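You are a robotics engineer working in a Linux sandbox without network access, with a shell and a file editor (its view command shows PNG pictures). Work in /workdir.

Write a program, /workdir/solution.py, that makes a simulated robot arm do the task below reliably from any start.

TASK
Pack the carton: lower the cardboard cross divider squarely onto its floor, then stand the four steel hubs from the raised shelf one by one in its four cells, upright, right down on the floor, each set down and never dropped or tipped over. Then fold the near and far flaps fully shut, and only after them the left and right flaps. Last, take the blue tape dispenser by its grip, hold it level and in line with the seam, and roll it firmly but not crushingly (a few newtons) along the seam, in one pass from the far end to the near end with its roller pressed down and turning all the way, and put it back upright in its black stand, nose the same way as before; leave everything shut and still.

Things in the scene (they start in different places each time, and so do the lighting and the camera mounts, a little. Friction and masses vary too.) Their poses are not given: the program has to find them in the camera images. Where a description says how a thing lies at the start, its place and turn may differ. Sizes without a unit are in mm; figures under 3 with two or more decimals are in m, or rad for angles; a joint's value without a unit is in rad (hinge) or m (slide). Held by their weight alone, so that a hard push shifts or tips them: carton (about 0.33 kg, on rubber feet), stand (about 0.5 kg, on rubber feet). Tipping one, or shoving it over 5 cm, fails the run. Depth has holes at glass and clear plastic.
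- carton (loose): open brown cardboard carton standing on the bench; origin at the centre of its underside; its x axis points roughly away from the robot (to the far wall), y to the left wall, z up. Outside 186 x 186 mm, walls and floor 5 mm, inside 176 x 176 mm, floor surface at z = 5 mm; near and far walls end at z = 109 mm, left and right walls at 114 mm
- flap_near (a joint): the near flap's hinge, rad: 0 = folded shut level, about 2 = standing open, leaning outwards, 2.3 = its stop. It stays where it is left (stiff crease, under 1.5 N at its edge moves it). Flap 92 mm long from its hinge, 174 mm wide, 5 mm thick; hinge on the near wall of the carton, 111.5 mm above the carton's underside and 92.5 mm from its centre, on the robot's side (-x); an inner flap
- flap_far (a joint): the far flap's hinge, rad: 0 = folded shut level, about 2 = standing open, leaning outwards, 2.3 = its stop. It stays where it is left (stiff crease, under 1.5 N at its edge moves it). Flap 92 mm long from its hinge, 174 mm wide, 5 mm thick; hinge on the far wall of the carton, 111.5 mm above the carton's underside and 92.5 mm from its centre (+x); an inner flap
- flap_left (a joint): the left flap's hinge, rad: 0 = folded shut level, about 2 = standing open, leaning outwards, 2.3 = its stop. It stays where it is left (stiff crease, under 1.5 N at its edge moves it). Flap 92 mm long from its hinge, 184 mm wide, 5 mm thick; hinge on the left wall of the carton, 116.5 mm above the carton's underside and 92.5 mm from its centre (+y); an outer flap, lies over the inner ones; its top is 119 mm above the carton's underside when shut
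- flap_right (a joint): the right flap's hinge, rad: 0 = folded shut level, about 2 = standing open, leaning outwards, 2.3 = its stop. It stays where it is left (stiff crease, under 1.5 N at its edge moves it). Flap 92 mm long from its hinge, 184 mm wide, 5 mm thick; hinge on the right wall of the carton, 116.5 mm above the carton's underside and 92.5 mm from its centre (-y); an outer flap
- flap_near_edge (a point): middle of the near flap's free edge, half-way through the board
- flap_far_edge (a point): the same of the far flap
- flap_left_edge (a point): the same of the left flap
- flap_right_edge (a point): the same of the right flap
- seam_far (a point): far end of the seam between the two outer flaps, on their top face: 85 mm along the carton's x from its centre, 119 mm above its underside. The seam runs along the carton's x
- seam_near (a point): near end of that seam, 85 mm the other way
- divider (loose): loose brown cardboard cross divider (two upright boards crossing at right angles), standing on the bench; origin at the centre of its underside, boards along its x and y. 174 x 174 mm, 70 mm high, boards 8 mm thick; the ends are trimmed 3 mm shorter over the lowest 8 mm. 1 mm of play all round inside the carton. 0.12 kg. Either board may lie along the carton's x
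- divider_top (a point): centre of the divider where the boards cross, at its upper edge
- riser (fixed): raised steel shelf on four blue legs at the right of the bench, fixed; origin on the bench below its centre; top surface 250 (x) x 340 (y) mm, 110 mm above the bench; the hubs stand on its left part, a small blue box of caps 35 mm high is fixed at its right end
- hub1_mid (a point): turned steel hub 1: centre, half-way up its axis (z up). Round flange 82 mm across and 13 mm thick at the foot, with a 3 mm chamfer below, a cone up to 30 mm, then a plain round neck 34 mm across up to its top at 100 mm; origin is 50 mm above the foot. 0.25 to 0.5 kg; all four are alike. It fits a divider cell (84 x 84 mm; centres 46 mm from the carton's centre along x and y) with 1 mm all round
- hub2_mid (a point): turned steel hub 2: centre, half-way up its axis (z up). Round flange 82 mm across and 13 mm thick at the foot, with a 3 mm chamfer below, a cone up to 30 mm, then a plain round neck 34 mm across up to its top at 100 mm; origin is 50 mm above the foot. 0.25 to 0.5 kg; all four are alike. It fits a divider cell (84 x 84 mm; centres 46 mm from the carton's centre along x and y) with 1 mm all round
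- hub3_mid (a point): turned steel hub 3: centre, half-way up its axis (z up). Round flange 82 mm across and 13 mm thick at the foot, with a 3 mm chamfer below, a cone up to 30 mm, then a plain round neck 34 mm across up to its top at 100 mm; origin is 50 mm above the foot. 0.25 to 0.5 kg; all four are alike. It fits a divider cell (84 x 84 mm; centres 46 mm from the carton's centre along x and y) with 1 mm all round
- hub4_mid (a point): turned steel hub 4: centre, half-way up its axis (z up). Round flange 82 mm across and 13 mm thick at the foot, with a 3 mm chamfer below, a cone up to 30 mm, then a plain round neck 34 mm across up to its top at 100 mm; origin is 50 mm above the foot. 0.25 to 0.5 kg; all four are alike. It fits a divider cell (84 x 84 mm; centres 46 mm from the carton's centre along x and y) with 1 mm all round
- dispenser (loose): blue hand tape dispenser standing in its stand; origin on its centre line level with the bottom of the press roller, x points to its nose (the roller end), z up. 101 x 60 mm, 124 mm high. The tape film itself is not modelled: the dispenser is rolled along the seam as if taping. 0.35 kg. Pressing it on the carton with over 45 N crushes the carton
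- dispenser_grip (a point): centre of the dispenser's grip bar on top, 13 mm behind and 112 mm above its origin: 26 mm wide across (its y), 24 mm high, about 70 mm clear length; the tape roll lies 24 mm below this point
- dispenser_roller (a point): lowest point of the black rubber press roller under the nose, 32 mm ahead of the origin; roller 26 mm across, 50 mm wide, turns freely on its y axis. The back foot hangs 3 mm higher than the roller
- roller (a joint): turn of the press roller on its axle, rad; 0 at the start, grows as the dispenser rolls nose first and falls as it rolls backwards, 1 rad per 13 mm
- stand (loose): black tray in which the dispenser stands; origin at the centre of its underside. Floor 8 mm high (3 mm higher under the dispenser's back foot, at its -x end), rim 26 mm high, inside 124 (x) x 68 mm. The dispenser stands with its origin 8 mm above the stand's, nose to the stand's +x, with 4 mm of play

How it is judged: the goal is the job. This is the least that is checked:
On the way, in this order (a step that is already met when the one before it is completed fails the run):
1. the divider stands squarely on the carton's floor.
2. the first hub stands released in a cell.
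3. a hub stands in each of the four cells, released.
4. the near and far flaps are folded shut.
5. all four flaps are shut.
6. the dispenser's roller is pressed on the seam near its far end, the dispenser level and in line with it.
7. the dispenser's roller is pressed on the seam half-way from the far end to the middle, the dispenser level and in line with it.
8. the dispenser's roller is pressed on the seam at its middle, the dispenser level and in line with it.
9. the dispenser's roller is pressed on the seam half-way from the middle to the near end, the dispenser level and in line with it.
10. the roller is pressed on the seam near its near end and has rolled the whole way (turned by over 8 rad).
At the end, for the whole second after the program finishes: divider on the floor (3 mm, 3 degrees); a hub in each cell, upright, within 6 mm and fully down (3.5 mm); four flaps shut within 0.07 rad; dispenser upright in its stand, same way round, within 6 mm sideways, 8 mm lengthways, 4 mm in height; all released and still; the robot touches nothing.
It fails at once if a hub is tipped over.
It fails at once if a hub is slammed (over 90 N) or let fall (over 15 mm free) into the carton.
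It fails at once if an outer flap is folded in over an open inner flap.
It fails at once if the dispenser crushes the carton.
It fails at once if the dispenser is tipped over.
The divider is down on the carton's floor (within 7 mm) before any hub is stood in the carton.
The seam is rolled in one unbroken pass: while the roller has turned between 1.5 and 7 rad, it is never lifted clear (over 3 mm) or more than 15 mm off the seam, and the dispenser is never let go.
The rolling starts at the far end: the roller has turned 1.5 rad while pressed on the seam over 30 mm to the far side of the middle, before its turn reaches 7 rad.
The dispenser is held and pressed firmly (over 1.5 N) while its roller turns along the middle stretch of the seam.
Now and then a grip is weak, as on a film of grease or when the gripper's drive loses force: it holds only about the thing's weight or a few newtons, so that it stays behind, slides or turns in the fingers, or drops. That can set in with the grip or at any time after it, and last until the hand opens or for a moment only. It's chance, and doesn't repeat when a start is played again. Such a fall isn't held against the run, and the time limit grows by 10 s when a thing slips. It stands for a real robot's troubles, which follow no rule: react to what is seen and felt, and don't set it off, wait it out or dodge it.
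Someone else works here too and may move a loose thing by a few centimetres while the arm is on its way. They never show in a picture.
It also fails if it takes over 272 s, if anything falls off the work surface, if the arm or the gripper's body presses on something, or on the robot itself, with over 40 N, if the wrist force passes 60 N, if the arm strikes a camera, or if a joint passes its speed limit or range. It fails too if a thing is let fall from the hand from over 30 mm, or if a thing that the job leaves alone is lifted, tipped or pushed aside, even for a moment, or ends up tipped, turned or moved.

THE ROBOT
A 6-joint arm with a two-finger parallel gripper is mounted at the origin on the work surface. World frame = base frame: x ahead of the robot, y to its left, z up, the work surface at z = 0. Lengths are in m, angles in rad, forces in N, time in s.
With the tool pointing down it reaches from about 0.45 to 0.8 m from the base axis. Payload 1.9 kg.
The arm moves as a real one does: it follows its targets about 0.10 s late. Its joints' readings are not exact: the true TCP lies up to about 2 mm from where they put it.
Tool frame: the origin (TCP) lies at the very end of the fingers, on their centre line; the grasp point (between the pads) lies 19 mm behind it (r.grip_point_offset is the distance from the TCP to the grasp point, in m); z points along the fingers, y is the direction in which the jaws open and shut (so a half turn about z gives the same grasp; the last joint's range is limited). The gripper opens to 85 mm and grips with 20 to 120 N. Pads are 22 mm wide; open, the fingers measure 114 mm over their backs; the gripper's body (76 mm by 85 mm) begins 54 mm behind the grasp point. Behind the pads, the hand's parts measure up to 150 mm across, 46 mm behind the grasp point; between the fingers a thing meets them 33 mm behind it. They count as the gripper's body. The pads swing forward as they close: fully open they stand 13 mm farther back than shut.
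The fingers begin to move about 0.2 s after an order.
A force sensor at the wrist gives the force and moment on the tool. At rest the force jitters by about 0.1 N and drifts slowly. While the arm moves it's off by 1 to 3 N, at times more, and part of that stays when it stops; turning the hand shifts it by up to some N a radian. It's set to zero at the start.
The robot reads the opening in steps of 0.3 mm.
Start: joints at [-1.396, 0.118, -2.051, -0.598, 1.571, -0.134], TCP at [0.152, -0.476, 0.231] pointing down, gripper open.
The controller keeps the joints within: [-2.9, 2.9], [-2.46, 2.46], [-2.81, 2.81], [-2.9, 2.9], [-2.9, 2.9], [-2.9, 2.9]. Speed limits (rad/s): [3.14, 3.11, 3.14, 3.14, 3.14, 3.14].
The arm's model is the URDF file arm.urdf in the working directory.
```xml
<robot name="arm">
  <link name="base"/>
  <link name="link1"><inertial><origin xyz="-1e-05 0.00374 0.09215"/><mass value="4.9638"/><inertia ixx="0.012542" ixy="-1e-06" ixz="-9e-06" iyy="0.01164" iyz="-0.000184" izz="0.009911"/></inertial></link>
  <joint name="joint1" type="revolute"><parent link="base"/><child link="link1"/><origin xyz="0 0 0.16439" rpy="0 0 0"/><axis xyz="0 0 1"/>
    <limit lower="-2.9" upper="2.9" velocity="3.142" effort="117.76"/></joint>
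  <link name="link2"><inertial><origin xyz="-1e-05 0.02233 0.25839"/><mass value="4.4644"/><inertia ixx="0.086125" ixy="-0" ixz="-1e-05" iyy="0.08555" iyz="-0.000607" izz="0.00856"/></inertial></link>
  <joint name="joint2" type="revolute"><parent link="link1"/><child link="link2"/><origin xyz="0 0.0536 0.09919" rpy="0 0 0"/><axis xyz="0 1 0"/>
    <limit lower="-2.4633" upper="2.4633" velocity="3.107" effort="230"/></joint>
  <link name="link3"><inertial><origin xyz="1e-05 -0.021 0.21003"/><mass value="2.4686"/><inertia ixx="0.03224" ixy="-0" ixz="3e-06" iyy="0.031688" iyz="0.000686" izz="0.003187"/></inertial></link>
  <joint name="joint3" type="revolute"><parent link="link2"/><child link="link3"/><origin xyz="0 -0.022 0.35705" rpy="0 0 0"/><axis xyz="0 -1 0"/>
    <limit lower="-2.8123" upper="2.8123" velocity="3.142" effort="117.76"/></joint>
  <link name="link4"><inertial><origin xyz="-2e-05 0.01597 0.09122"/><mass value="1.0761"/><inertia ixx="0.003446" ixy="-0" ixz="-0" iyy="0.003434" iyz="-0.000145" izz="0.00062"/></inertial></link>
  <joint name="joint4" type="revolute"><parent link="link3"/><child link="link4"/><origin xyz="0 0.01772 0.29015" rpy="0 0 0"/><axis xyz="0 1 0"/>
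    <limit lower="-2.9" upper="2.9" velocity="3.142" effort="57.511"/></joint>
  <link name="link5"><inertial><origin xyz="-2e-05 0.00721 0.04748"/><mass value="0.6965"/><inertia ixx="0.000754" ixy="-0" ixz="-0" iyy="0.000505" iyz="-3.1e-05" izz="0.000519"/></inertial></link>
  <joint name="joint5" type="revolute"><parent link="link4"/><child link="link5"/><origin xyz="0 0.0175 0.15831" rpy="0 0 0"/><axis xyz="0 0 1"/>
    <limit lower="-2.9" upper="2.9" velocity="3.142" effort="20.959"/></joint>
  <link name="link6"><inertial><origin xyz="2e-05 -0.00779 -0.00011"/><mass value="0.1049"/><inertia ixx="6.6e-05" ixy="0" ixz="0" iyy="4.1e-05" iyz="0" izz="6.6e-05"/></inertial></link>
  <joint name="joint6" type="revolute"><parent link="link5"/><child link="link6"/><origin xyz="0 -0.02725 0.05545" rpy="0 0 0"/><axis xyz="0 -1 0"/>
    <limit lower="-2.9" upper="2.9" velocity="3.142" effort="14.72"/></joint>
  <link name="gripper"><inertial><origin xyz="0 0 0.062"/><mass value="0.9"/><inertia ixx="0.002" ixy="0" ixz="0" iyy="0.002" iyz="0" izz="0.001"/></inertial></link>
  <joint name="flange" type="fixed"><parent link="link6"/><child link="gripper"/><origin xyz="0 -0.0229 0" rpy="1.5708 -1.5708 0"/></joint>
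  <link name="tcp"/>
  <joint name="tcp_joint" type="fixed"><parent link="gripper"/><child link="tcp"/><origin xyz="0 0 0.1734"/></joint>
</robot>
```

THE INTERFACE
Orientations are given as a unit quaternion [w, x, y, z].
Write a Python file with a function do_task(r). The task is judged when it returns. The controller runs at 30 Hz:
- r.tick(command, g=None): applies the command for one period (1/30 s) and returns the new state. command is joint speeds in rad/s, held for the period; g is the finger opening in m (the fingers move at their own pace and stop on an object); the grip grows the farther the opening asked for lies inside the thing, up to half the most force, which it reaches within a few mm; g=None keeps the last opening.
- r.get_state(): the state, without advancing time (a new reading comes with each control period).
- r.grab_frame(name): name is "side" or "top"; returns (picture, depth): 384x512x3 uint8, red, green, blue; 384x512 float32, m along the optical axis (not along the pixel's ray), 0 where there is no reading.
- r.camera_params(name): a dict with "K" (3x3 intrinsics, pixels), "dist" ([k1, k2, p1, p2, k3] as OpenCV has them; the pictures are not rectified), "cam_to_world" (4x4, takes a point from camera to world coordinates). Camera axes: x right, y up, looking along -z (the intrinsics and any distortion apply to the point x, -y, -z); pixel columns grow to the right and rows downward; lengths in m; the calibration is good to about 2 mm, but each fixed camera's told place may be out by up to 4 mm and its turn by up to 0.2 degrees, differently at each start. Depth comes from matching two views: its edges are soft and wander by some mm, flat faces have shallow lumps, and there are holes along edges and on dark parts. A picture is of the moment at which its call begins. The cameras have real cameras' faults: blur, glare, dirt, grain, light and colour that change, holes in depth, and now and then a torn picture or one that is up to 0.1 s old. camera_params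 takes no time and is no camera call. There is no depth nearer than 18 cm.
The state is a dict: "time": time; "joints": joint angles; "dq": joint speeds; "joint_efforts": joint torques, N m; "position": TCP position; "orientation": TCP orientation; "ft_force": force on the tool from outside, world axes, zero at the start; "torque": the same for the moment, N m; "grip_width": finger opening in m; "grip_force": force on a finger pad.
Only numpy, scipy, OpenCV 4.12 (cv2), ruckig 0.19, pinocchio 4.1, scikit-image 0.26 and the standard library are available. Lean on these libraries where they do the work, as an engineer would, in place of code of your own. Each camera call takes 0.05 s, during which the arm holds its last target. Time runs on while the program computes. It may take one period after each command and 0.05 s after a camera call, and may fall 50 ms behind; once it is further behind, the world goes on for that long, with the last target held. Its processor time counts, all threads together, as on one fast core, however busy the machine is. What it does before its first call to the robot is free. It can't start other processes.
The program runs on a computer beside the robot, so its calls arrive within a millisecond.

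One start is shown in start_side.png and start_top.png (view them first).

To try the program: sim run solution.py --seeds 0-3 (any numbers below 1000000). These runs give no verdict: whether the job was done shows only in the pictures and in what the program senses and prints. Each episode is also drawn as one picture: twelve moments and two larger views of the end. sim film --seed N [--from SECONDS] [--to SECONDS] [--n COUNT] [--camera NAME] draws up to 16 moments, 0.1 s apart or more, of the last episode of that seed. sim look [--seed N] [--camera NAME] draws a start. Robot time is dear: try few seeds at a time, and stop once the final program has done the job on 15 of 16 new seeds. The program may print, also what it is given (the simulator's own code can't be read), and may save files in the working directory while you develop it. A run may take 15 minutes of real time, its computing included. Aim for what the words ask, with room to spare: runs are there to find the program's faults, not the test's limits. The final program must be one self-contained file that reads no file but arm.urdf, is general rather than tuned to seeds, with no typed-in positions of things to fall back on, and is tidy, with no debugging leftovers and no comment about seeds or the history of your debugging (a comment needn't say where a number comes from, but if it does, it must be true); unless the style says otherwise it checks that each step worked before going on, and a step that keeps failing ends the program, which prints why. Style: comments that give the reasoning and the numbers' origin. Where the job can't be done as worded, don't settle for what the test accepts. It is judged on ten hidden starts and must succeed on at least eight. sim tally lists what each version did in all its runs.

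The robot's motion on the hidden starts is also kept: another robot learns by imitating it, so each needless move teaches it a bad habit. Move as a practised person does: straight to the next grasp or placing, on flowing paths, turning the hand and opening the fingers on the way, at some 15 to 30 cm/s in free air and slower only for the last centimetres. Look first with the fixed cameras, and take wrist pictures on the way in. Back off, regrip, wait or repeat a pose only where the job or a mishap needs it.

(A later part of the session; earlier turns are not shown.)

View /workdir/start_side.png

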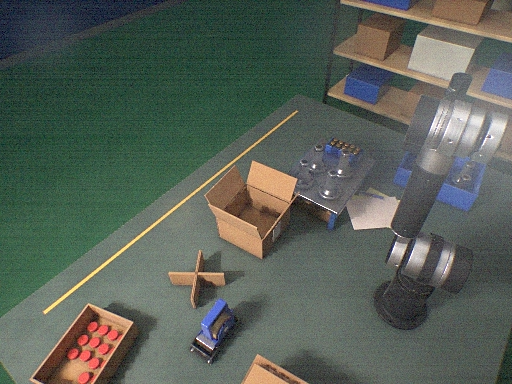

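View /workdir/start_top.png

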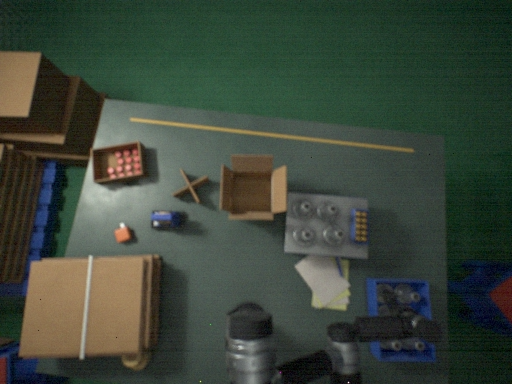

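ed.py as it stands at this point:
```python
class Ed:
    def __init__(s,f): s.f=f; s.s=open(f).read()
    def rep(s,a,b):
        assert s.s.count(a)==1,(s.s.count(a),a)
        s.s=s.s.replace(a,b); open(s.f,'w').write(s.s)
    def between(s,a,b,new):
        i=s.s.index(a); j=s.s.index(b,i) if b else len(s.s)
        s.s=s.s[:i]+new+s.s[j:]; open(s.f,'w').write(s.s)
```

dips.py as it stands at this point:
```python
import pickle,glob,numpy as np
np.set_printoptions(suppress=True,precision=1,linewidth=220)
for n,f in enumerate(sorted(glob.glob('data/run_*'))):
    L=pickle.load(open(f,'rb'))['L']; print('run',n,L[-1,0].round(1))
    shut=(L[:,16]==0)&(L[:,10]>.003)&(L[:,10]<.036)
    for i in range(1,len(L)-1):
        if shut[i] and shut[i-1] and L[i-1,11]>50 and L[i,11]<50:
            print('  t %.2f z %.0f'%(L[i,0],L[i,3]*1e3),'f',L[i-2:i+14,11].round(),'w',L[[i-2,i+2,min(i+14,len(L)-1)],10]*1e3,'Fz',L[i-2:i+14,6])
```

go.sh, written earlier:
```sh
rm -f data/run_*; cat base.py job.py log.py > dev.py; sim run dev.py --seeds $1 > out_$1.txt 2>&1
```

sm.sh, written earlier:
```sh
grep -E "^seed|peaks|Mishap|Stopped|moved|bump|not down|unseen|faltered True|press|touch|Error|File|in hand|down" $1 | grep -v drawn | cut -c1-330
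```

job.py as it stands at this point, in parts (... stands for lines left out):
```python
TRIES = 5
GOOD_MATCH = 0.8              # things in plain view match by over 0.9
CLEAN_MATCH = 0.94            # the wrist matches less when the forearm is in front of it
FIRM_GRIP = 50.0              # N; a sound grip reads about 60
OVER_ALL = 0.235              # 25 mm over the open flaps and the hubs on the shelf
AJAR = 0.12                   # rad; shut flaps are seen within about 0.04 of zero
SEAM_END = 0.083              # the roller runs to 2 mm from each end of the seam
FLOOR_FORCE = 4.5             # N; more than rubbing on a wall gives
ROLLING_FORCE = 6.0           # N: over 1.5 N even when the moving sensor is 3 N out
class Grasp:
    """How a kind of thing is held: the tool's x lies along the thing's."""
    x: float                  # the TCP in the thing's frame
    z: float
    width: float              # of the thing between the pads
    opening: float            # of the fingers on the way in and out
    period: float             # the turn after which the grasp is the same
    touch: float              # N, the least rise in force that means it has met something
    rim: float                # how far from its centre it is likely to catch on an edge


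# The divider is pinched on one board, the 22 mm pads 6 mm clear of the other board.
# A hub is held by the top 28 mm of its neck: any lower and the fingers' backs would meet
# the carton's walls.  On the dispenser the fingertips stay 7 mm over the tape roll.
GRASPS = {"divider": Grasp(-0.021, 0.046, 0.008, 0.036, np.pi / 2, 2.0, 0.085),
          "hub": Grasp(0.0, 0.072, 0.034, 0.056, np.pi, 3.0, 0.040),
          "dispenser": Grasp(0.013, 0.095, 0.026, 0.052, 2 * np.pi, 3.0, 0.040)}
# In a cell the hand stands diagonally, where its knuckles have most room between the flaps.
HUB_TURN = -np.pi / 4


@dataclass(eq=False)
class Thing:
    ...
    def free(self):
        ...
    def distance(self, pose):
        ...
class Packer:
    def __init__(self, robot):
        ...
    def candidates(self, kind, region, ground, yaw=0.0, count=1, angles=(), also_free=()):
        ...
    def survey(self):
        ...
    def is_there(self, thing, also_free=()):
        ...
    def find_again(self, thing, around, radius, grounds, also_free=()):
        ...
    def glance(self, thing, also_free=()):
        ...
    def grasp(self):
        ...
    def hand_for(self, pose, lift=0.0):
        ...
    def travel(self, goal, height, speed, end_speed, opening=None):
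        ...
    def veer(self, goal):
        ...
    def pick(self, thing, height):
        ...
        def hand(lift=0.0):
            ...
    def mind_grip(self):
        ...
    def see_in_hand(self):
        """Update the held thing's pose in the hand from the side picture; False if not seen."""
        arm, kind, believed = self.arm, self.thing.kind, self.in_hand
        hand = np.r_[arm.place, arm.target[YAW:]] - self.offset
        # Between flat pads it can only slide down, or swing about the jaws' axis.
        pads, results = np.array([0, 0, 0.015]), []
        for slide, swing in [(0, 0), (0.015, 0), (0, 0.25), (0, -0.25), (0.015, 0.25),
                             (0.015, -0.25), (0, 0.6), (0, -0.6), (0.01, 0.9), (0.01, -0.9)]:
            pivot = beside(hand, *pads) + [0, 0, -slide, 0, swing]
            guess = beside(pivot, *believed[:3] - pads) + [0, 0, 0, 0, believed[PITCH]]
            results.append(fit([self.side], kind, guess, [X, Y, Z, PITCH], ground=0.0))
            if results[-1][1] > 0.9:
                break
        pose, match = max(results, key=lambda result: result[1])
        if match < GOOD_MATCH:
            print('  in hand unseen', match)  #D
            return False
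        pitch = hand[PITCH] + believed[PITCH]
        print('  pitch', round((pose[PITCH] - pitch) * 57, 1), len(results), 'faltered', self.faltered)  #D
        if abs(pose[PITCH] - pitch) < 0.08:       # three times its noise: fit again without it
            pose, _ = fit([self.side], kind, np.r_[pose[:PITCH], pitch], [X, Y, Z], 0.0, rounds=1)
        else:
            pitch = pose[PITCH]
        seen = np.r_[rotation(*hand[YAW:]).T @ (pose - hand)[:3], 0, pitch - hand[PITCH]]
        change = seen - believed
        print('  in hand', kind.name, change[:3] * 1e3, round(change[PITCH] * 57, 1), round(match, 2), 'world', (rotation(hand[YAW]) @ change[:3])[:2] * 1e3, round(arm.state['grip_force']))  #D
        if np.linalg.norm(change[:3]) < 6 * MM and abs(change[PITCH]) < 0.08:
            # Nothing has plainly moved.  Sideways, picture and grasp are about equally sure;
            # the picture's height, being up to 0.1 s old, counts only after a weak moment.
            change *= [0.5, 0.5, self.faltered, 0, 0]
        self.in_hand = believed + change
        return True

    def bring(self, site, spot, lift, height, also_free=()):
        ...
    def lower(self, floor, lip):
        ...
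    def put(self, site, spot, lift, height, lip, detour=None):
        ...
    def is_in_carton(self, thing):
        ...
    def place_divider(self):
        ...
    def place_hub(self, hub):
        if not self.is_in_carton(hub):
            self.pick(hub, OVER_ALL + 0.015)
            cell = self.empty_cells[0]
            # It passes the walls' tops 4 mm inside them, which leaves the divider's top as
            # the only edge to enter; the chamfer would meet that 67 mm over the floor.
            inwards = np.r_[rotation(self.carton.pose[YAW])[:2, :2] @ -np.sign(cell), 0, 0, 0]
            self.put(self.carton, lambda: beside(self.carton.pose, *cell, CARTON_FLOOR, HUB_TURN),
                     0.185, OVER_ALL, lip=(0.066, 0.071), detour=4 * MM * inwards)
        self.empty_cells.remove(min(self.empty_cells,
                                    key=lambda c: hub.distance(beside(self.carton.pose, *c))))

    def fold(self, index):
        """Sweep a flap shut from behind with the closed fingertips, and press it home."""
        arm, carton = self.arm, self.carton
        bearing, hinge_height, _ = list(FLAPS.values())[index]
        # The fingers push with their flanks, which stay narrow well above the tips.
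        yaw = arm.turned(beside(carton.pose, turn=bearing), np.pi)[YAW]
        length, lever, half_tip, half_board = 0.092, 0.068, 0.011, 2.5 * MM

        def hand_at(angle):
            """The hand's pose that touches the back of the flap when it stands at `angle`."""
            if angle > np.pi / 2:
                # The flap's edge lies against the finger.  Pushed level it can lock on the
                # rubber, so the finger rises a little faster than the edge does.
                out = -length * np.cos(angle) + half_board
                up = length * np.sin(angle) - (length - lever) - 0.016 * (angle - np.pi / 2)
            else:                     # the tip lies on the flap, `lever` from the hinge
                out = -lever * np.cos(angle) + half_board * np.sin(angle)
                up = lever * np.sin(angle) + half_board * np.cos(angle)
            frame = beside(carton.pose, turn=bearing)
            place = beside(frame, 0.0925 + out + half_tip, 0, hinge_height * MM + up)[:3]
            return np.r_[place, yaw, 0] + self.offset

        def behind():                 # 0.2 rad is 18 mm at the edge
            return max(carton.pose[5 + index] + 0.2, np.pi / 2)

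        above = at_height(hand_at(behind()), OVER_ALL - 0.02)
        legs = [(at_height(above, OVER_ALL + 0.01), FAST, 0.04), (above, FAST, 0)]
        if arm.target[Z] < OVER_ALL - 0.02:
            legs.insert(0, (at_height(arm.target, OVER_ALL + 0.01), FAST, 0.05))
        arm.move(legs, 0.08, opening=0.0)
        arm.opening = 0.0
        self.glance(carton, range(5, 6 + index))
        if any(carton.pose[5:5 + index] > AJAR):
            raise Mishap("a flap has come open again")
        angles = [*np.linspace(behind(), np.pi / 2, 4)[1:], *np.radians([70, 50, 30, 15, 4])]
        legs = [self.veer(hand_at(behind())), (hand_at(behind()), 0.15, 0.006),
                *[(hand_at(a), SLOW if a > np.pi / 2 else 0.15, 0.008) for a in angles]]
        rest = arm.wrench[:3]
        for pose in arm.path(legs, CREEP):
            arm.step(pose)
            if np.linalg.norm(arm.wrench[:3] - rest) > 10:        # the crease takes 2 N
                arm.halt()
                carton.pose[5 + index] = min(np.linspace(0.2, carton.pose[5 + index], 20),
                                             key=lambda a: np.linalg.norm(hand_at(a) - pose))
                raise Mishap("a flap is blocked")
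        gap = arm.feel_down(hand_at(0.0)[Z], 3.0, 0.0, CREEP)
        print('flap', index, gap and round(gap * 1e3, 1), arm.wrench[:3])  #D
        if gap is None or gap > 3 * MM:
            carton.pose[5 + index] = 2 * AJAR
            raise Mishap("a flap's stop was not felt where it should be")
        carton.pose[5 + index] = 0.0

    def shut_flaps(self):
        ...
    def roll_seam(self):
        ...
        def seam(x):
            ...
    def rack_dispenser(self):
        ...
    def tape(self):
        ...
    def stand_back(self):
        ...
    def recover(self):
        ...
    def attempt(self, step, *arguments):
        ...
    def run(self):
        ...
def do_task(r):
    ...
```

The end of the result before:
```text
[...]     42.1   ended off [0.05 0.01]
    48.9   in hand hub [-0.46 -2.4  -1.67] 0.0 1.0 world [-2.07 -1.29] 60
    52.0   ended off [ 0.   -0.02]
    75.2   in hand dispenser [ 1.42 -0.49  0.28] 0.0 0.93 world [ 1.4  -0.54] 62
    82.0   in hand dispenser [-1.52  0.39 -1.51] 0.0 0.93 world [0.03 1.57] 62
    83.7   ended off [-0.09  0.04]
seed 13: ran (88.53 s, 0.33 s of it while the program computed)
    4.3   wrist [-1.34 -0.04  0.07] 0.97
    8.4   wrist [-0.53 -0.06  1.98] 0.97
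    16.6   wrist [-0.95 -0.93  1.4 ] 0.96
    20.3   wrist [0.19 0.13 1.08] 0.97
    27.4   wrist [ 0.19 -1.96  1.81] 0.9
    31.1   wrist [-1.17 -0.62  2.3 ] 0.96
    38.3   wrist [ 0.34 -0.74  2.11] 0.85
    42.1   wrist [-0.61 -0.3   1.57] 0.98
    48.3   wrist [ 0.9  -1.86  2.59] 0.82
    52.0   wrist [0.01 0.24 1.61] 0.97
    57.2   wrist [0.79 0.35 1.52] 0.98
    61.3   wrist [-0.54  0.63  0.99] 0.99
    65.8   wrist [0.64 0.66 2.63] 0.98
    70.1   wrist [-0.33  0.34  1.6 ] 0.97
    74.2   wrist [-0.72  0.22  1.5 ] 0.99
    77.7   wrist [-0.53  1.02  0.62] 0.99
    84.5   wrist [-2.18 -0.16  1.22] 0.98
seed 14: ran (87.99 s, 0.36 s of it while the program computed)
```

```bash
cd /workdir; python3 - <<'E'
from ed import Ed
b=Ed('base.py'); j=Ed('job.py')
j.between("        if np.linalg.norm(change[:3]) < 6 * MM","        self.in_hand = believed + change",'''        if np.linalg.norm(change[:3]) > 8 * MM or abs(change[PITCH]) > 0.08:
            self.faltered = True
        else:
            # Nothing has plainly moved, so the picture only refines what the grasp says.
            # Its height, being up to 0.1 s old, counts only if the grip has been weak.
            change *= [self.grasp.trust, self.grasp.trust, self.faltered, 0, 0]
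''')
j.rep('''catch on an edge
''','''catch on an edge
    trust: float              # weight of a picture of it in the hand, against the grasp's own
''')
j.rep('np.pi / 2, 2.0, 0.085)','np.pi / 2, 2.0, 0.085, 0.0)')
j.rep('np.pi, 3.0, 0.040),','np.pi, 3.0, 0.040, 0.4),')
j.rep('2 * np.pi, 3.0, 0.040)}','2 * np.pi, 3.0, 0.040, 0.4)}')
j.rep("the 22 mm pads 6 mm clear of the other board.\n","the 22 mm pads 6 mm clear of the other board;\n# the fingers spoil pictures of so thin a thing by 2 to 3 mm, so these only show gross slips.\n")
j.rep('''        # The fingers push with their flanks, which stay narrow well above the tips.
        yaw = arm.turned(beside(carton.pose, turn=bearing), np.pi)[YAW]
''','''        # The fingers push with their flanks, which stay narrow well above the tips.  Of
        # the two such turns for the outer flaps, the one towards the dispenser's is taken.
        like = carton.pose[YAW] if index < 2 else self.dispenser.pose[YAW]
        yaw = nearest_turn(carton.pose[YAW] + bearing, like, np.pi)
        yaw = arm.turned(np.r_[carton.pose[:3], yaw, 0], 2 * np.pi)[YAW]
''')
j.rep('''            cell = self.empty_cells[0]
''','''            # The aim is 0.5 mm towards the walls, which only guide it once it is inside.
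            cell = np.array(self.empty_cells[0]) * (1 + 0.5 * MM / CELL)
''')
E
cat > build.sh <<'E'
cat base.py job.py | grep -v '#D$' | sed '/^#JOB$/d' | cat -s > /tmp/s.py
python3 - <<'P'
import re
s=open('/workdir/base.py').read().rstrip()+'\n\n\n'+open('/workdir/job.py').read().lstrip()
s=''.join(l for l in s.splitlines(True) if not l.rstrip().endswith('#D'))
open('/workdir/solution.py','w').write(s)
P
E
sh build.sh; awk 'length>100' solution.py; wc -l solution.py; sh go.sh 17-22; sh sm.sh out_17-22.txt | grep -v "in hand\| down\|touch"|cut -c1-200; grep -c Packed out_17-22.txt; grep -o "min [0-9.]*" out_17-22.txt;  python3 dips.py; cat solution.py
```

```text
983 solution.py
seed 17: ran (98.1 s, 0.33 s of it while the program computed)
  peaks (forces smoothed over 0.04 s; joint_speed as a share of its limit): {'wrist_N': 15.4, 'joint_speed': 0.45}
    8.6   pitch 4.6 1 faltered True
    8.6 Mishap: the divider has shifted in the fingers.
    11.4   pitch 3.7 1 faltered True
    36.7 Mishap: the hub slipped out of the fingers.
    91.6 press [ 3.9  4.   7.1 11.   9.   9.   8.9  8.5  7.9  7.4  5.8  3.7  3.9  4.2  4.7  4.5  4.6  5.9  6.2  6.4  6.   6.6  6.2  7.1  6.8  6.2  6.4  7.2  6.5  7.5  6.6  6.6  6.1  6.6  6.6  6.2] min
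seed 18: ran (84.87 s, 0.33 s of it while the program computed)
  peaks (forces smoothed over 0.04 s; joint_speed as a share of its limit): {'wrist_N': 13.77, 'joint_speed': 0.48}; upsets: ['divider was moved 35 mm at 3.6 s']
    4.2 The divider has been moved.
    78.6 press [ 3.7  3.9  7.6 10.2  9.6  9.1  9.2  8.5  7.4  7.5  7.7  7.4  7.8  6.   5.4  4.1  3.4  4.   4.1  4.   5.2  6.4  5.5  5.9  6.6  7.   7.7  6.7  6.6  6.1  7.1  6.1  7.6  6.5  6.4  6.4] min
seed 19: ran (84.41 s, 0.34 s of it while the program computed)
  peaks (forces smoothed over 0.04 s; joint_speed as a share of its limit): {'wrist_N': 14.3, 'joint_speed': 0.46}
    78.2 press [ 3.1  3.3  7.6 10.5  9.2  9.   9.   8.4  9.   6.8  5.3  4.8  4.3  4.1  5.   4.9  5.2  5.7  5.3  6.   5.6  6.2  6.9  6.4  6.5  7.4  7.3  7.   6.   7.2  6.2  6.6  7.2  6.   6.   6.3] min
seed 20: ran (85.93 s, 0.33 s of it while the program computed)
  peaks (forces smoothed over 0.04 s; joint_speed as a share of its limit): {'wrist_N': 15.38, 'joint_speed': 0.44}; upsets: ['divider was moved 26 mm at 3.8 s']
    5.0 The divider has been moved.
    79.5 press [ 4.1  3.9  7.3 10.2  9.3  9.1  8.1  8.3  7.9  7.7  5.5  4.3  4.   4.2  4.8  4.9  5.4  5.7  6.1  6.1  5.9  6.8  6.3  6.4  6.6  6.7  7.   6.6  6.   6.7  6.7  6.9  5.9  6.5  5.7  6.1] min
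seed 21: ran (85.59 s, 0.29 s of it while the program computed)
  peaks (forces smoothed over 0.04 s; joint_speed as a share of its limit): {'wrist_N': 14.03, 'joint_speed': 0.46}
    79.5 press [ 3.8  3.5  7.4 10.1  9.2  9.2  8.2  8.5  8.6  7.2  6.   4.5  4.6  4.3  4.8  4.7  5.6  5.2  5.6  6.   6.3  6.2  6.9  7.1  6.6  7.2  6.6  6.9  6.1  5.6  6.5  6.7  6.1  6.3  6.3  6.5] min
seed 22: ran (87.47 s, 0.35 s of it while the program computed)
  peaks (forces smoothed over 0.04 s; joint_speed as a share of its limit): {'wrist_N': 15.82, 'joint_speed': 0.44}
    68.8 Mishap: the grip on the dispenser is weak.
    69.7   pitch 1.4 1 faltered True
    81.0 press [ 3.2  3.4  7.2 10.4  8.7  8.8  8.3  7.9  7.7  7.5  7.4  5.9  4.5  4.7  4.3  4.7  4.9  5.4  5.9  5.1  6.9  6.9  6.9  6.7  6.7  5.6  6.5  6.1  6.6  6.4  6.4  7.1  6.5  6.2  6.3  6.5] min
6
min 3.6911131917403224
min 2.858799188941677
min 3.061653548289844
min 3.789380141689045
min 3.5290270902962493
min 3.0897099682956704
run 0 83.1
run 1 84.6
run 2 83.5
run 3 96.8
  t 7.05 z 282 f [59. 59. 47. 16. 12. 62. 60. 60. 60. 60. 60. 60. 60. 60. 60. 60.] w [6.7 7.8 6.5] Fz [-1.7 -2.1 -1.4 -2.2 -1.8 -2.  -0.3  0.2  0.  -1.4 -1.4 -1.1 -0.7 -1.3 -1.6 -1.4]
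  t 36.45 z 183 f [60. 60. 20. 12. 10.  8.  6.  3.  0.  0.  0.  0.  0.  0.  0.  0.] w [32.3 33.6  0. ] Fz [-0.7 -3.3 -2.2 -1.9 -1.8 -1.2 -0.7 -0.5 -0.8 -0.3 -1.6 -0.7  0.8  1.7  2.1  1.5]
run 4 84.2
run 5 86.1
  t 20.28 z 80 f [60. 51. 47. 46. 46. 46. 46. 46. 46. 46. 46.  0.  0.  0.  0.  0.] w [32.3 32.5 42. ] Fz [-4.7 -3.9 -3.9  3.7  1.6  0.2  0.2  0.4  0.4  0.5  0.5  0.4 -0.2  0.4  0.2 -0.2]
  t 68.53 z 120 f [60. 54. 45. 43. 42. 42. 42. 42. 42. 42. 42. 42. 42. 42. 42. 42.] w [25.  25.3 25.3] Fz [-5.2 -4.5 -4.9 -3.8 -3.4 -2.5 -2.9 -3.7 -2.9 -2.1 -2.5 -1.7 -1.5 -1.1 -1.2 -1.2]
"""Pack a carton: divider in, four hubs in, flaps shut, seam rolled, dispenser back.

Things are found by drawing their known shapes into the two depth images and
moving the drawings until they match.  That is good to a millimetre or two; the
rest of the 1 mm fits is done by feel, with the wrist's force sensor.

Lengths are in m, except in the shapes and outlines, which are in mm as in the
task.  A pose is (x, y, z, yaw, pitch), the pitch being about the turned y axis.
"""
from dataclasses import dataclass
from typing import Callable

import cv2
import numpy as np
import pinocchio as pin
from scipy.interpolate import CubicHermiteSpline

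MM = 1e-3
DT = 1 / 30
X, Y, Z, YAW, PITCH = range(5)


class Failure(Exception):
    """A step keeps failing, so the job cannot go on."""


class Mishap(Exception):
    """A step went wrong in a way that is worth another try."""


def rotation(yaw, pitch=0.0):
    return pin.rpy.rpyToMatrix(0.0, float(pitch), float(yaw))


def nearest_turn(angle, wanted, period):
    """The one of angle + k * period that is nearest to `wanted`."""
    return wanted + (angle - wanted + period / 2) % period - period / 2


def beside(pose, x=0.0, y=0.0, z=0.0, turn=0.0):
    """The pose at (x, y, z) in the frame of `pose`, turned further about the vertical."""
    place = pose[:3] + rotation(pose[YAW], pose[PITCH]) @ [x, y, z]
    return np.r_[place, pose[YAW] + turn, pose[PITCH]]


def at_height(pose, z):
    return np.r_[pose[:Z], z, pose[YAW:]]


# ---------------------------------------------------------------- the things

def box(x0, x1, y0, y1, z0, z1, axes=np.eye(3), origin=(0, 0, 0), is_round=False):
    """A solid: a box or, if round, the cylinder about its z axis that fills it."""
    return (is_round, axes, np.array(origin) * MM,
            np.array([x0, y0, z0]) * MM, np.array([x1, y1, z1]) * MM)


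def cylinder(radius, z0, z1, axes=np.eye(3), origin=(0, 0, 0)):
    return box(-radius, radius, -radius, radius, z0, z1, axes, origin, True)


# In folding order: bearing of the hinge from the carton's centre, its height, flap width (mm).
FLAPS = {"near": (np.pi, 111.5, 174), "far": (0.0, 111.5, 174),
         "right": (-np.pi / 2, 116.5, 184), "left": (np.pi / 2, 116.5, 184)}


def carton_solids(*flap_angles):
    solids = [box(-93, 93, -93, 93, 0, 5),
              box(-93, -88, -93, 93, 0, 109), box(88, 93, -93, 93, 0, 109),
              box(-93, 93, -93, -88, 0, 114), box(-93, 93, 88, 93, 0, 114)]
    for (bearing, height, width), angle in zip(FLAPS.values(), flap_angles):
        solids.append(box(-92, 0, -width / 2, width / 2, -2.5, 2.5, rotation(bearing, angle),
                          rotation(bearing) @ [92.5, 0, height]))
    return solids


DIVIDER_SOLIDS = [box(-87, 87, -4, 4, 0, 70), box(-4, 4, -87, 87, 0, 70)]
HUB_SOLIDS = [cylinder(41, 0, 13), cylinder(27, 13, 19), cylinder(21, 19, 25),
              cylinder(17, 25, 100)]
# The rim's thickness, the posts, the tape roll and the wrist were measured in the depth images.
STAND_SOLIDS = [box(-67, 67, -39, 39, 0, 8),
                box(-67, -62, -39, 39, 0, 26), box(62, 67, -39, 39, 0, 26),
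                box(-67, 67, -39, -34, 0, 26), box(-67, 67, 34, 39, 0, 26)]
# The dispenser's x is taken towards its back here, so that on the seam it is the carton's x.
ALONG_Y = rotation(np.pi / 2, np.pi / 2)
DISPENSER_SOLIDS = [box(-30, 56, -13, 13, 100, 124), box(-30, -22, -13, 13, 30, 100),
                    box(48, 56, -13, 13, 86, 100), box(48, 56, -27, 27, 3, 86),
                    box(-49, -22, -30, 30, 20, 37), box(-40, 56, -30, 30, 11, 39),
                    cylinder(38, -28, 28, ALONG_Y, (13, 0, 50)),
                    cylinder(13, -25, 25, ALONG_Y, (-32, 0, 13))]
# The wrist stands over the TCP, with its link reaching back along -x.
WRIST_SOLIDS = [cylinder(37.5, 130, 173), cylinder(28.5, 173, 288),
                cylinder(7, 240, 286, origin=(-34, 0, 0)),
                cylinder(29, -45, 0, rotation(0, np.pi / 2), (0, 0, 223.5)),
                cylinder(32.5, -300, -54, rotation(0, np.pi / 2), (0, 0, 223.5))]


@dataclass
class Kind:
    """What a kind of thing looks like."""
    name: str
    solids: Callable          # its solids, given any joint angles that follow the pose
    radius: float             # half the width of a box that holds it
    height: float
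    # For searching: a horizontal slice through it, as a band of heights and the
    # signed distance from the slice's outline, given |x| and |y| in mm.
    band: tuple = None
    outline: Callable = None
    period: float = 0.0       # the turn after which the slice looks the same; 0 if round
    outline_x: float = 0.0    # the slice's centre, along the thing's x


CARTON = Kind("carton", carton_solids, 0.15, 0.205, (0.04, 0.10),
              lambda x, y: abs(np.maximum(x, y) - 90) - 5, np.pi / 2)
DIVIDER = Kind("divider", lambda: DIVIDER_SOLIDS, 0.095, 0.07, (0.025, 0.075),
               lambda x, y: np.maximum(np.minimum(x, y) - 5, np.maximum(x, y) - 85), np.pi / 2)
HUB = Kind("hub", lambda: HUB_SOLIDS, 0.045, 0.10, (0.06, 0.11),
           lambda x, y: np.hypot(x, y) - 18)
DISPENSER = Kind("dispenser", lambda: DISPENSER_SOLIDS, 0.07, 0.125, (0.104, 0.137),
                 lambda x, y: np.maximum(x - 42, y - 13), np.pi, 0.013)
STAND = Kind("stand", lambda: STAND_SOLIDS, 0.08, 0.03, (0.012, 0.035),
             lambda x, y: abs(np.maximum(x - 64, y - 36)) - 5, np.pi)
WRIST = Kind("wrist", lambda: WRIST_SOLIDS, 0.04, 0.29)

SHELF_TOP = 0.110
CARTON_FLOOR = 0.005
CARTON_TOP = 0.119
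STAND_FLOOR = 0.008
CELL = 0.046                  # cell centres from the carton's, along x and y
ROLLER_X = -0.032
REACH = np.array([[0.25, -0.62], [0.85, 0.62]])     # the part of the bench worth searching


# -------------------------------------------------------------------- seeing

def ray_depths(solids, pose, eye, rays):
    """Depth at which each of the 3 x n rays first meets a solid; inf if it meets none."""
    depth = np.full(rays.shape[1], np.inf, np.float32)
    turn = rotation(pose[YAW], pose[PITCH])
    for is_round, axes, origin, low, high in solids:
        to_solid = (turn @ axes).T
        o = (to_solid @ (eye - pose[:3] - turn @ origin)).astype(np.float32)
        d = to_solid.astype(np.float32) @ rays
        a, b = ((side.astype(np.float32) - o)[:, None] / d for side in (low, high))
        enter, leave = np.minimum(a, b), np.maximum(a, b)
        if is_round:
            slope = d[0] ** 2 + d[1] ** 2
            middle = -(o[0] * d[0] + o[1] * d[1]) / slope
            half = np.sqrt(float(high[0]) ** 2 * slope - (o[0] * d[1] - o[1] * d[0]) ** 2) / slope
            enter[:2], leave[:2] = middle - half, middle + half
        enter, leave = enter.max(0), leave.min(0)
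        depth = np.where((enter < leave) & (enter < depth), enter, depth)
    return depth


class Camera:
    def __init__(self, robot, name):
        params = robot.camera_params(name)
        self.robot, self.name, self.K = robot, name, params["K"]
        self.eye = params["cam_to_world"][:3, 3].copy()
        self.axes = params["cam_to_world"][:3, :3] @ np.diag([1.0, -1.0, -1.0])
        pixels = np.dstack(np.meshgrid(np.arange(512.0), np.arange(384.0)))
        xy = cv2.undistortPoints(pixels.reshape(-1, 1, 2), self.K, params["dist"])
        rays = np.dstack([xy.reshape(384, 512, 2), np.ones((384, 512))])
        self.rays = (rays @ self.axes.T).astype(np.float32)
        self.scale = 1.0
        self.depth = None

    def look(self, frames=1):
        """Take a depth image, NaN in its holes; a median of three outvotes a torn one."""
        images = [self.robot.grab_frame(self.name)[1] for _ in range(frames)]
        depth = np.median(images, axis=0) if frames > 1 else images[0]
        self.depth = np.where(depth > 0, depth * np.float32(self.scale), np.nan)

    def level(self):
        """Correct the told pose and the depth scale so that the bench comes out at z = 0."""
        points = self.points(REACH[0] - 0.1, REACH[1], (-0.02, 0.02))[::5]
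        terms = np.c_[points[:, :2] - self.eye[:2], np.ones(len(points))]
        on_bench = np.ones(len(points), bool)
        for _ in range(5):
            plane = np.linalg.lstsq(terms[on_bench], points[on_bench, 2], rcond=None)[0]
            error = points[:, 2] - terms @ plane
            on_bench = abs(error) < 2.5 * error[on_bench].std()
        tilt = pin.exp3(np.array([-plane[1], plane[0], 0.0]))
        self.axes = tilt @ self.axes
        self.rays = self.rays @ tilt.T.astype(np.float32)
        # A plane cannot tell a wrong camera height from a wrong scale: blame each for half.
        self.eye[2] -= plane[2] / 2
        self.scale = self.eye[2] / (self.eye[2] - plane[2] / 2)
        self.depth *= self.scale

    def window(self, low, high):
        """The part of the image that shows the box between two corners."""
        corners = np.array(np.meshgrid(*zip(low, high))).reshape(3, -1).T
        pixels = (corners - self.eye) @ self.axes @ self.K.T
        pixels = (pixels[:, :2] / pixels[:, 2:]).astype(int)
        (u0, v0), (u1, v1) = np.maximum(pixels.min(0) - 2, 0), pixels.max(0) + 4
        return slice(v0, v1), slice(u0, u1)

    def points(self, low, high, band):
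        """The seen points between two corners (x, y) and within a band of heights."""
        low, high = np.r_[low, band[0]], np.r_[high, band[1]]
        window = self.window(low, high)
        points = (self.eye + self.rays[window] * self.depth[window][..., None]).reshape(-1, 3)
        return points[((points > low) & (points < high)).all(1)]


def search(cameras, kind, region, ground=0.0, yaw=0.0, count=1):
    """Rough poses, best first, of things standing at height `ground` in a region.

    Seen from above, the points in the thing's slice should fill its outline and
    leave a belt around that empty.  Of like turns the nearest to `yaw` is given.
    """
    cell, margin = 4 * MM, 32
    low, high = region[0] - margin * cell, region[1] + margin * cell
    points = np.vstack([c.points(low, high, np.add(kind.band, ground)) for c in cameras])
    size = np.ceil((high - low) / cell).astype(int)
    seen = np.histogram2d(*points[:, :2].T, size, np.c_[low, low + size * cell])[0]
    seen = np.minimum(2 * cv2.GaussianBlur(seen.astype(np.float32), (0, 0), 0.8), 1)
    grid = np.mgrid[-margin:margin + 1, -margin:margin + 1] * cell / MM
    yaws = yaw + np.linspace(-kind.period / 2, kind.period / 2, 25 if kind.period else 1)
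    scores = []
    for turn in yaws:
        distance = kind.outline(*abs(np.tensordot(rotation(-turn)[:2, :2], grid, 1)))
        inside, belt = distance < 0, (distance > 9) & (distance < 25)
        template = inside / inside.sum() - 1.5 * belt / belt.sum()
        scores.append(cv2.matchTemplate(seen, template.astype(np.float32), cv2.TM_CCORR))
    scores, poses = np.array(scores), []
    for _ in range(count):
        k, i, j = np.unravel_index(scores.argmax(), scores.shape)
        centre = region[0] + (np.array([i, j]) + 0.5) * cell
        poses.append(beside(np.r_[centre, ground, yaws[k], 0], -kind.outline_x))
        scores[:, max(i - 14, 0):i + 15, max(j - 14, 0):j + 15] = -np.inf
    return poses


class Patch:
    """The part of one depth image around a thing, and drawings to compare with it."""

    def __init__(self, camera, kind, pose, ground):
< truncated lines 285-741 >
...e
        else:
            # Nothing has plainly moved, so the picture only refines what the grasp says.
            # Its height, being up to 0.1 s old, counts only if the grip has been weak.
            change *= [self.grasp.trust, self.grasp.trust, self.faltered, 0, 0]
        self.in_hand = believed + change
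        return True

    def bring(self, site, spot, lift, height, also_free=()):
        """Carry the held thing, its foot at `height`, to `lift` over `spot()`; look at both."""
        self.travel(self.hand_for(spot(), lift), height - self.in_hand[Z], CARRY, 0.04)
        self.may_turn_back = False
        self.glance(site, also_free)
        if not self.see_in_hand():
            self.arm.brake()
            self.side.look(3)
            if not self.see_in_hand():
                raise Mishap(f"the {self.thing.kind.name} is not seen in the hand")

    def lower(self, floor, lip):
        """Feel the held thing down until it stands, the TCP at `floor`; False if it will not.

        The arm is stiff and 0.1 s late, so it goes slowly where contact is likely: at the
        floor, and within `lip`, the span of heights over it where an edge may be met.
        """
        arm, grasp = self.arm, self.grasp
        foot = rotation(*arm.target[YAW:]) @ (self.in_hand[:3] - [0, 0, SENSOR_TO_TCP])
        arm.unloaded = arm.wrench
        speed, bumps, last_bump = -arm.velocity[Z], 0, np.inf
        while bumps < 12 and arm.place[Z] > floor - 5 * MM:
            load, height = arm.load(), arm.place[Z] - floor
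            force, sideways = load[:3], np.linalg.norm(load[:2])
            past_lip = height < lip[0] - 0.012
            # A hub that has slid down in the fingers reaches the floor early.
            at_floor = height < 5 * MM or (self.faltered and past_lip and self.thing.kind is HUB)
            if force[Z] > (FLOOR_FORCE if at_floor else grasp.touch):
                arm.halt()
                if at_floor:
                    return True
                # Caught on an edge.  A chamfer pushes it the right way; on a flat ledge
                # the moment about its foot tells which side is resting there.
                moment = load[3:] - np.cross(foot, force)
                away = force[:2] + np.array([moment[Y], -moment[X]]) / grasp.rim
                sidestep = np.r_[away / np.linalg.norm(away), 0.6, 0, 0] * MM
                for _ in range(4):
                    arm.step(arm.target + sidestep / 4)
                bumps += 4 if past_lip else 1
                speed, last_bump = 0.0, height
                continue
            ahead = arm.target[Z] - floor
            speed = min(speed + 0.15 * DT, 0.025 if self.faltered else 0.06,
                        CREEP + 4 * max(ahead - MM, 0),
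                        0.018 + 5 * max(ahead - lip[1], 2 * (lip[0] - ahead), 0),
                        CREEP if height > last_bump - 2 * MM else np.inf)
            # Give way to rubbing, for the nearly empty carton slides at about 2.5 N.
            give = force[:2] / max(sideways, 1.0) * np.clip((sideways - 1.0) * 0.08, 0, 0.25) * MM
            arm.step(arm.target + np.r_[give, -speed * DT, 0, 0])
        arm.halt()
        return False

    def put(self, site, spot, lift, height, lip, detour=None):
        """Stand the held thing at `spot()` in `site` and let go, once the floor has been felt."""
        arm, name = self.arm, self.thing.kind.name
        for _ in range(2):
            self.bring(site, spot, lift, height)
            # The divider jams in the carton at a tilt of 2 degrees, less than can be seen.
            doubtful = self.faltered and self.thing is self.divider
            if doubtful or (site is self.carton and abs(self.in_hand[PITCH]) > 0.15):
                raise Mishap(f"the {name} has shifted in the fingers")
            goal = self.hand_for(spot())
            legs = [(at_height(goal, goal[Z] + lip[1] + 0.008), SLOW, 0)]
            if detour is not None:
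                legs.insert(0, (at_height(goal, goal[Z] + lip[1] + 0.028) + detour, 0.15, 0.005))
            arm.move([self.veer(legs[0][0]), *legs], 0.04)
            if self.lower(goal[Z], lip):
                self.thing.pose = np.r_[spot()[:3], arm.target[YAW], 0]
                arm.open(self.grasp.width + 0.008)
                return
        raise Mishap(f"the {name} will not go down")

    # ---- the steps; each can start again from wherever a mishap has left things

    def is_in_carton(self, thing):
        return thing.distance(self.carton.pose) < 0.09 and thing.pose[Z] < CARTON_FLOOR + 4 * MM

    def place_divider(self):
        askew = nearest_turn(self.divider.pose[YAW] - self.carton.pose[YAW], 0, np.pi / 2)
        if self.is_in_carton(self.divider) and abs(askew) < 0.03:
            return
        self.pick(self.divider, OVER_ALL + 0.015)
        # The trimmed ends enter freely; the shoulders 8 mm up may meet the walls' tops.
        self.put(self.carton, lambda: beside(self.carton.pose, z=CARTON_FLOOR), 0.18, OVER_ALL,
                 lip=(0.094, 0.103))

    def place_hub(self, hub):
        if not self.is_in_carton(hub):
            self.pick(hub, OVER_ALL + 0.015)
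            # The aim is 0.5 mm towards the walls, which only guide it once it is inside.
            cell = np.array(self.empty_cells[0]) * (1 + 0.5 * MM / CELL)
            # It passes the walls' tops 4 mm inside them, which leaves the divider's top as
            # the only edge to enter; the chamfer would meet that 67 mm over the floor.
            inwards = np.r_[rotation(self.carton.pose[YAW])[:2, :2] @ -np.sign(cell), 0, 0, 0]
            self.put(self.carton, lambda: beside(self.carton.pose, *cell, CARTON_FLOOR, HUB_TURN),
                     0.185, OVER_ALL, lip=(0.066, 0.071), detour=4 * MM * inwards)
        self.empty_cells.remove(min(self.empty_cells,
                                    key=lambda c: hub.distance(beside(self.carton.pose, *c))))

    def fold(self, index):
        """Sweep a flap shut from behind with the closed fingertips, and press it home."""
        arm, carton = self.arm, self.carton
        bearing, hinge_height, _ = list(FLAPS.values())[index]
        # The fingers push with their flanks, which stay narrow well above the tips.  Of
        # the two such turns for the outer flaps, the one towards the dispenser's is taken.
        like = carton.pose[YAW] if index < 2 else self.dispenser.pose[YAW]
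        yaw = nearest_turn(carton.pose[YAW] + bearing, like, np.pi)
        yaw = arm.turned(np.r_[carton.pose[:3], yaw, 0], 2 * np.pi)[YAW]
        length, lever, half_tip, half_board = 0.092, 0.068, 0.011, 2.5 * MM

        def hand_at(angle):
            """The hand's pose that touches the back of the flap when it stands at `angle`."""
            if angle > np.pi / 2:
                # The flap's edge lies against the finger.  Pushed level it can lock on the
                # rubber, so the finger rises a little faster than the edge does.
                out = -length * np.cos(angle) + half_board
                up = length * np.sin(angle) - (length - lever) - 0.016 * (angle - np.pi / 2)
            else:                     # the tip lies on the flap, `lever` from the hinge
                out = -lever * np.cos(angle) + half_board * np.sin(angle)
                up = lever * np.sin(angle) + half_board * np.cos(angle)
            frame = beside(carton.pose, turn=bearing)
            place = beside(frame, 0.0925 + out + half_tip, 0, hinge_height * MM + up)[:3]
            return np.r_[place, yaw, 0] + self.offset

        def behind():                 # 0.2 rad is 18 mm at the edge
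            return max(carton.pose[5 + index] + 0.2, np.pi / 2)

        above = at_height(hand_at(behind()), OVER_ALL - 0.02)
        legs = [(at_height(above, OVER_ALL + 0.01), FAST, 0.04), (above, FAST, 0)]
        if arm.target[Z] < OVER_ALL - 0.02:
            legs.insert(0, (at_height(arm.target, OVER_ALL + 0.01), FAST, 0.05))
        arm.move(legs, 0.08, opening=0.0)
        arm.opening = 0.0
        self.glance(carton, range(5, 6 + index))
        if any(carton.pose[5:5 + index] > AJAR):
            raise Mishap("a flap has come open again")
        angles = [*np.linspace(behind(), np.pi / 2, 4)[1:], *np.radians([70, 50, 30, 15, 4])]
        legs = [self.veer(hand_at(behind())), (hand_at(behind()), 0.15, 0.006),
                *[(hand_at(a), SLOW if a > np.pi / 2 else 0.15, 0.008) for a in angles]]
        rest = arm.wrench[:3]
        for pose in arm.path(legs, CREEP):
            arm.step(pose)
            if np.linalg.norm(arm.wrench[:3] - rest) > 10:        # the crease takes 2 N
                arm.halt()
                carton.pose[5 + index] = min(np.linspace(0.2, carton.pose[5 + index], 20),
                                             key=lambda a: np.linalg.norm(hand_at(a) - pose))
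                raise Mishap("a flap is blocked")
        gap = arm.feel_down(hand_at(0.0)[Z], 3.0, 0.0, CREEP)
        if gap is None or gap > 3 * MM:
            carton.pose[5 + index] = 2 * AJAR
            raise Mishap("a flap's stop was not felt where it should be")
        carton.pose[5 + index] = 0.0

    def shut_flaps(self):
        for index in range(4):
            if self.carton.pose[5 + index] > AJAR:
                self.fold(index)

    def roll_seam(self):
        """Roll the held dispenser nose first along the seam, from far to near."""
        arm = self.arm

        def seam(x):
            return beside(self.carton.pose, x - ROLLER_X, 0, CARTON_TOP)

        self.bring(self.carton, lambda: seam(SEAM_END), 0.024, CARTON_TOP + 0.03, [7, 8])
        if any(self.carton.pose[7:] > AJAR):
            raise Mishap("a flap has come open again")
        if self.in_hand[PITCH]:
            raise Mishap("the dispenser has turned in the fingers")
        start, end = self.hand_for(seam(SEAM_END)), self.hand_for(seam(-SEAM_END))
        arm.move([(at_height(start, start[Z] + 0.014), 0.05, 0)], 0.04)
        gap = arm.feel_down(start[Z], 2.0, (8 if self.faltered else 3) * MM, 0.04)
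        if gap is None:
            raise Mishap("the carton was not felt under the roller")
        self.in_hand[Z] -= gap
        across, give, forces = rotation(start[YAW])[:, Y], np.zeros(3), []
        # Setting off makes the hand dip for a moment, so the roll starts gently.
        for pose in arm.path([(at_height(end, arm.target[Z]), 0.06, 0)], acceleration=0.08):
            force = (arm.wrench - arm.unloaded)[:3]
            forces.append(force[Z])
            # Keep the pressure (gains in mm/N; the contact gives about 6 N/mm).  Since the
            # dip passes by itself, a moderate excess is eased off slowly.
            excess = force[Z] - ROLLING_FORCE
            give[Z] += np.clip(excess * (0.012 if 0 < excess < 10 else 0.04), -0.3, 0.5) * MM
            # A roller that runs a little askew may find its own line.
            give += across * np.clip(force @ across * 0.03, -0.05, 0.05) * MM
            arm.step(pose + np.r_[give, 0, 0] + [0, 0, 0.06 * MM * excess, 0, 0])
        self.dispenser.pose, self.may_turn_back = seam(-SEAM_END), True
        if np.percentile(forces, 10) < 1.5:
            raise Mishap("the roller was not pressed firmly all the way")
        self.seam_rolled = True

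    def rack_dispenser(self):
        # The rim is 18 mm over the stand's floor; the frame's sides would meet it 7 mm up.
        self.put(self.stand, lambda: beside(self.stand.pose, z=STAND_FLOOR), 0.045,
                 CARTON_TOP + 0.03, lip=(0.005, 0.017))

    def tape(self):
        self.shut_flaps()             # only does anything if one has been seen open again
        self.pick(self.dispenser, 0.17)
        if not self.seam_rolled:
            if self.dispenser.distance(self.stand.pose) < 0.05:   # moved together, if at all
                self.stand.pose = at_height(self.dispenser.pose, 0.0)
            self.roll_seam()
        self.rack_dispenser()
        self.arm.move([(at_height(self.arm.target, self.arm.target[Z] + 0.08), 0.2, 0)])
        self.side.look()
        if (not self.is_there(self.dispenser, [Z])
                or self.dispenser.pose[Z] > STAND_FLOOR + 5 * MM):
            raise Mishap("the dispenser is not down in its stand")

    # ---- putting things right

    def stand_back(self):
        """Stand the held thing where it last stood, however it now hangs, and let go."""
        arm, pose = self.arm, self.thing.pose
        lift = 0.08                   # room for a thing that has slid or swung
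        if self.thing.distance(arm.target) < 0.05:
            lift = np.clip(arm.target[Z] - self.hand_for(pose)[Z], 0, lift)
        self.travel(self.hand_for(pose, lift), OVER_ALL - self.in_hand[Z], CARRY, 0.0)
        self.side.look()
        if self.see_in_hand() and lift > 0.03:
            arm.move([(at_height(self.hand_for(pose), arm.target[Z]), SLOW, 0)])
        arm.feel_down(self.hand_for(pose)[Z], self.grasp.touch, 0.005, 0.025)
        arm.open(self.grasp.opening)

    def recover(self):
        """Get back to an empty hand, with the place of the thing it was after known."""
        arm, thing = self.arm, self.thing
        self.may_turn_back = False
        arm.brake()
        if thing is None:
            return
        if not arm.watch:
            arm.open(self.grasp.width + 0.016)
        elif thing is self.dispenser and thing.distance(self.stand.pose) < 0.02:
            self.rack_dispenser()
        else:
            self.stand_back()
        self.side.look()
        if self.is_there(thing):
            return
        lost_at = arm.target
        arm.move([(at_height(lost_at, 0.32), FAST, 0)])       # out of the cameras' way
        # It may have come down on the shelf, the bench or the carton's floor, the divider,
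        # or the carton's top.
        grounds = [thing.pose[Z], 0.003, 0.075, CARTON_TOP - 0.005]
        if not self.find_again(thing, lost_at, 0.15, grounds, [Z]):
            raise Failure(f"the {thing.kind.name} is nowhere to be seen standing upright")

    def attempt(self, step, *arguments):
        for attempt in range(TRIES):
            try:
                if attempt:
                    self.recover()
                step(*arguments)
                self.thing = None
                return
            except Mishap as mishap:
                print(f"Mishap: {mishap}.")
        raise Failure(f"{step.__name__} failed {TRIES} times")

    def run(self):
        self.attempt(self.place_divider)
        for hub in sorted(self.hubs, key=lambda h: h.distance(self.carton.pose)):
            self.attempt(self.place_hub, hub)
        self.attempt(self.shut_flaps)
        self.attempt(self.tape)
        print("Packed, shut and taped.")


def do_task(r):
    cv2.setNumThreads(1)
    with np.errstate(invalid="ignore", divide="ignore"):    # rays that miss, holes in depth
        try:
            Packer(r).run()
        except Failure as failure:
            print(f"Stopped: {failure}.")
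```

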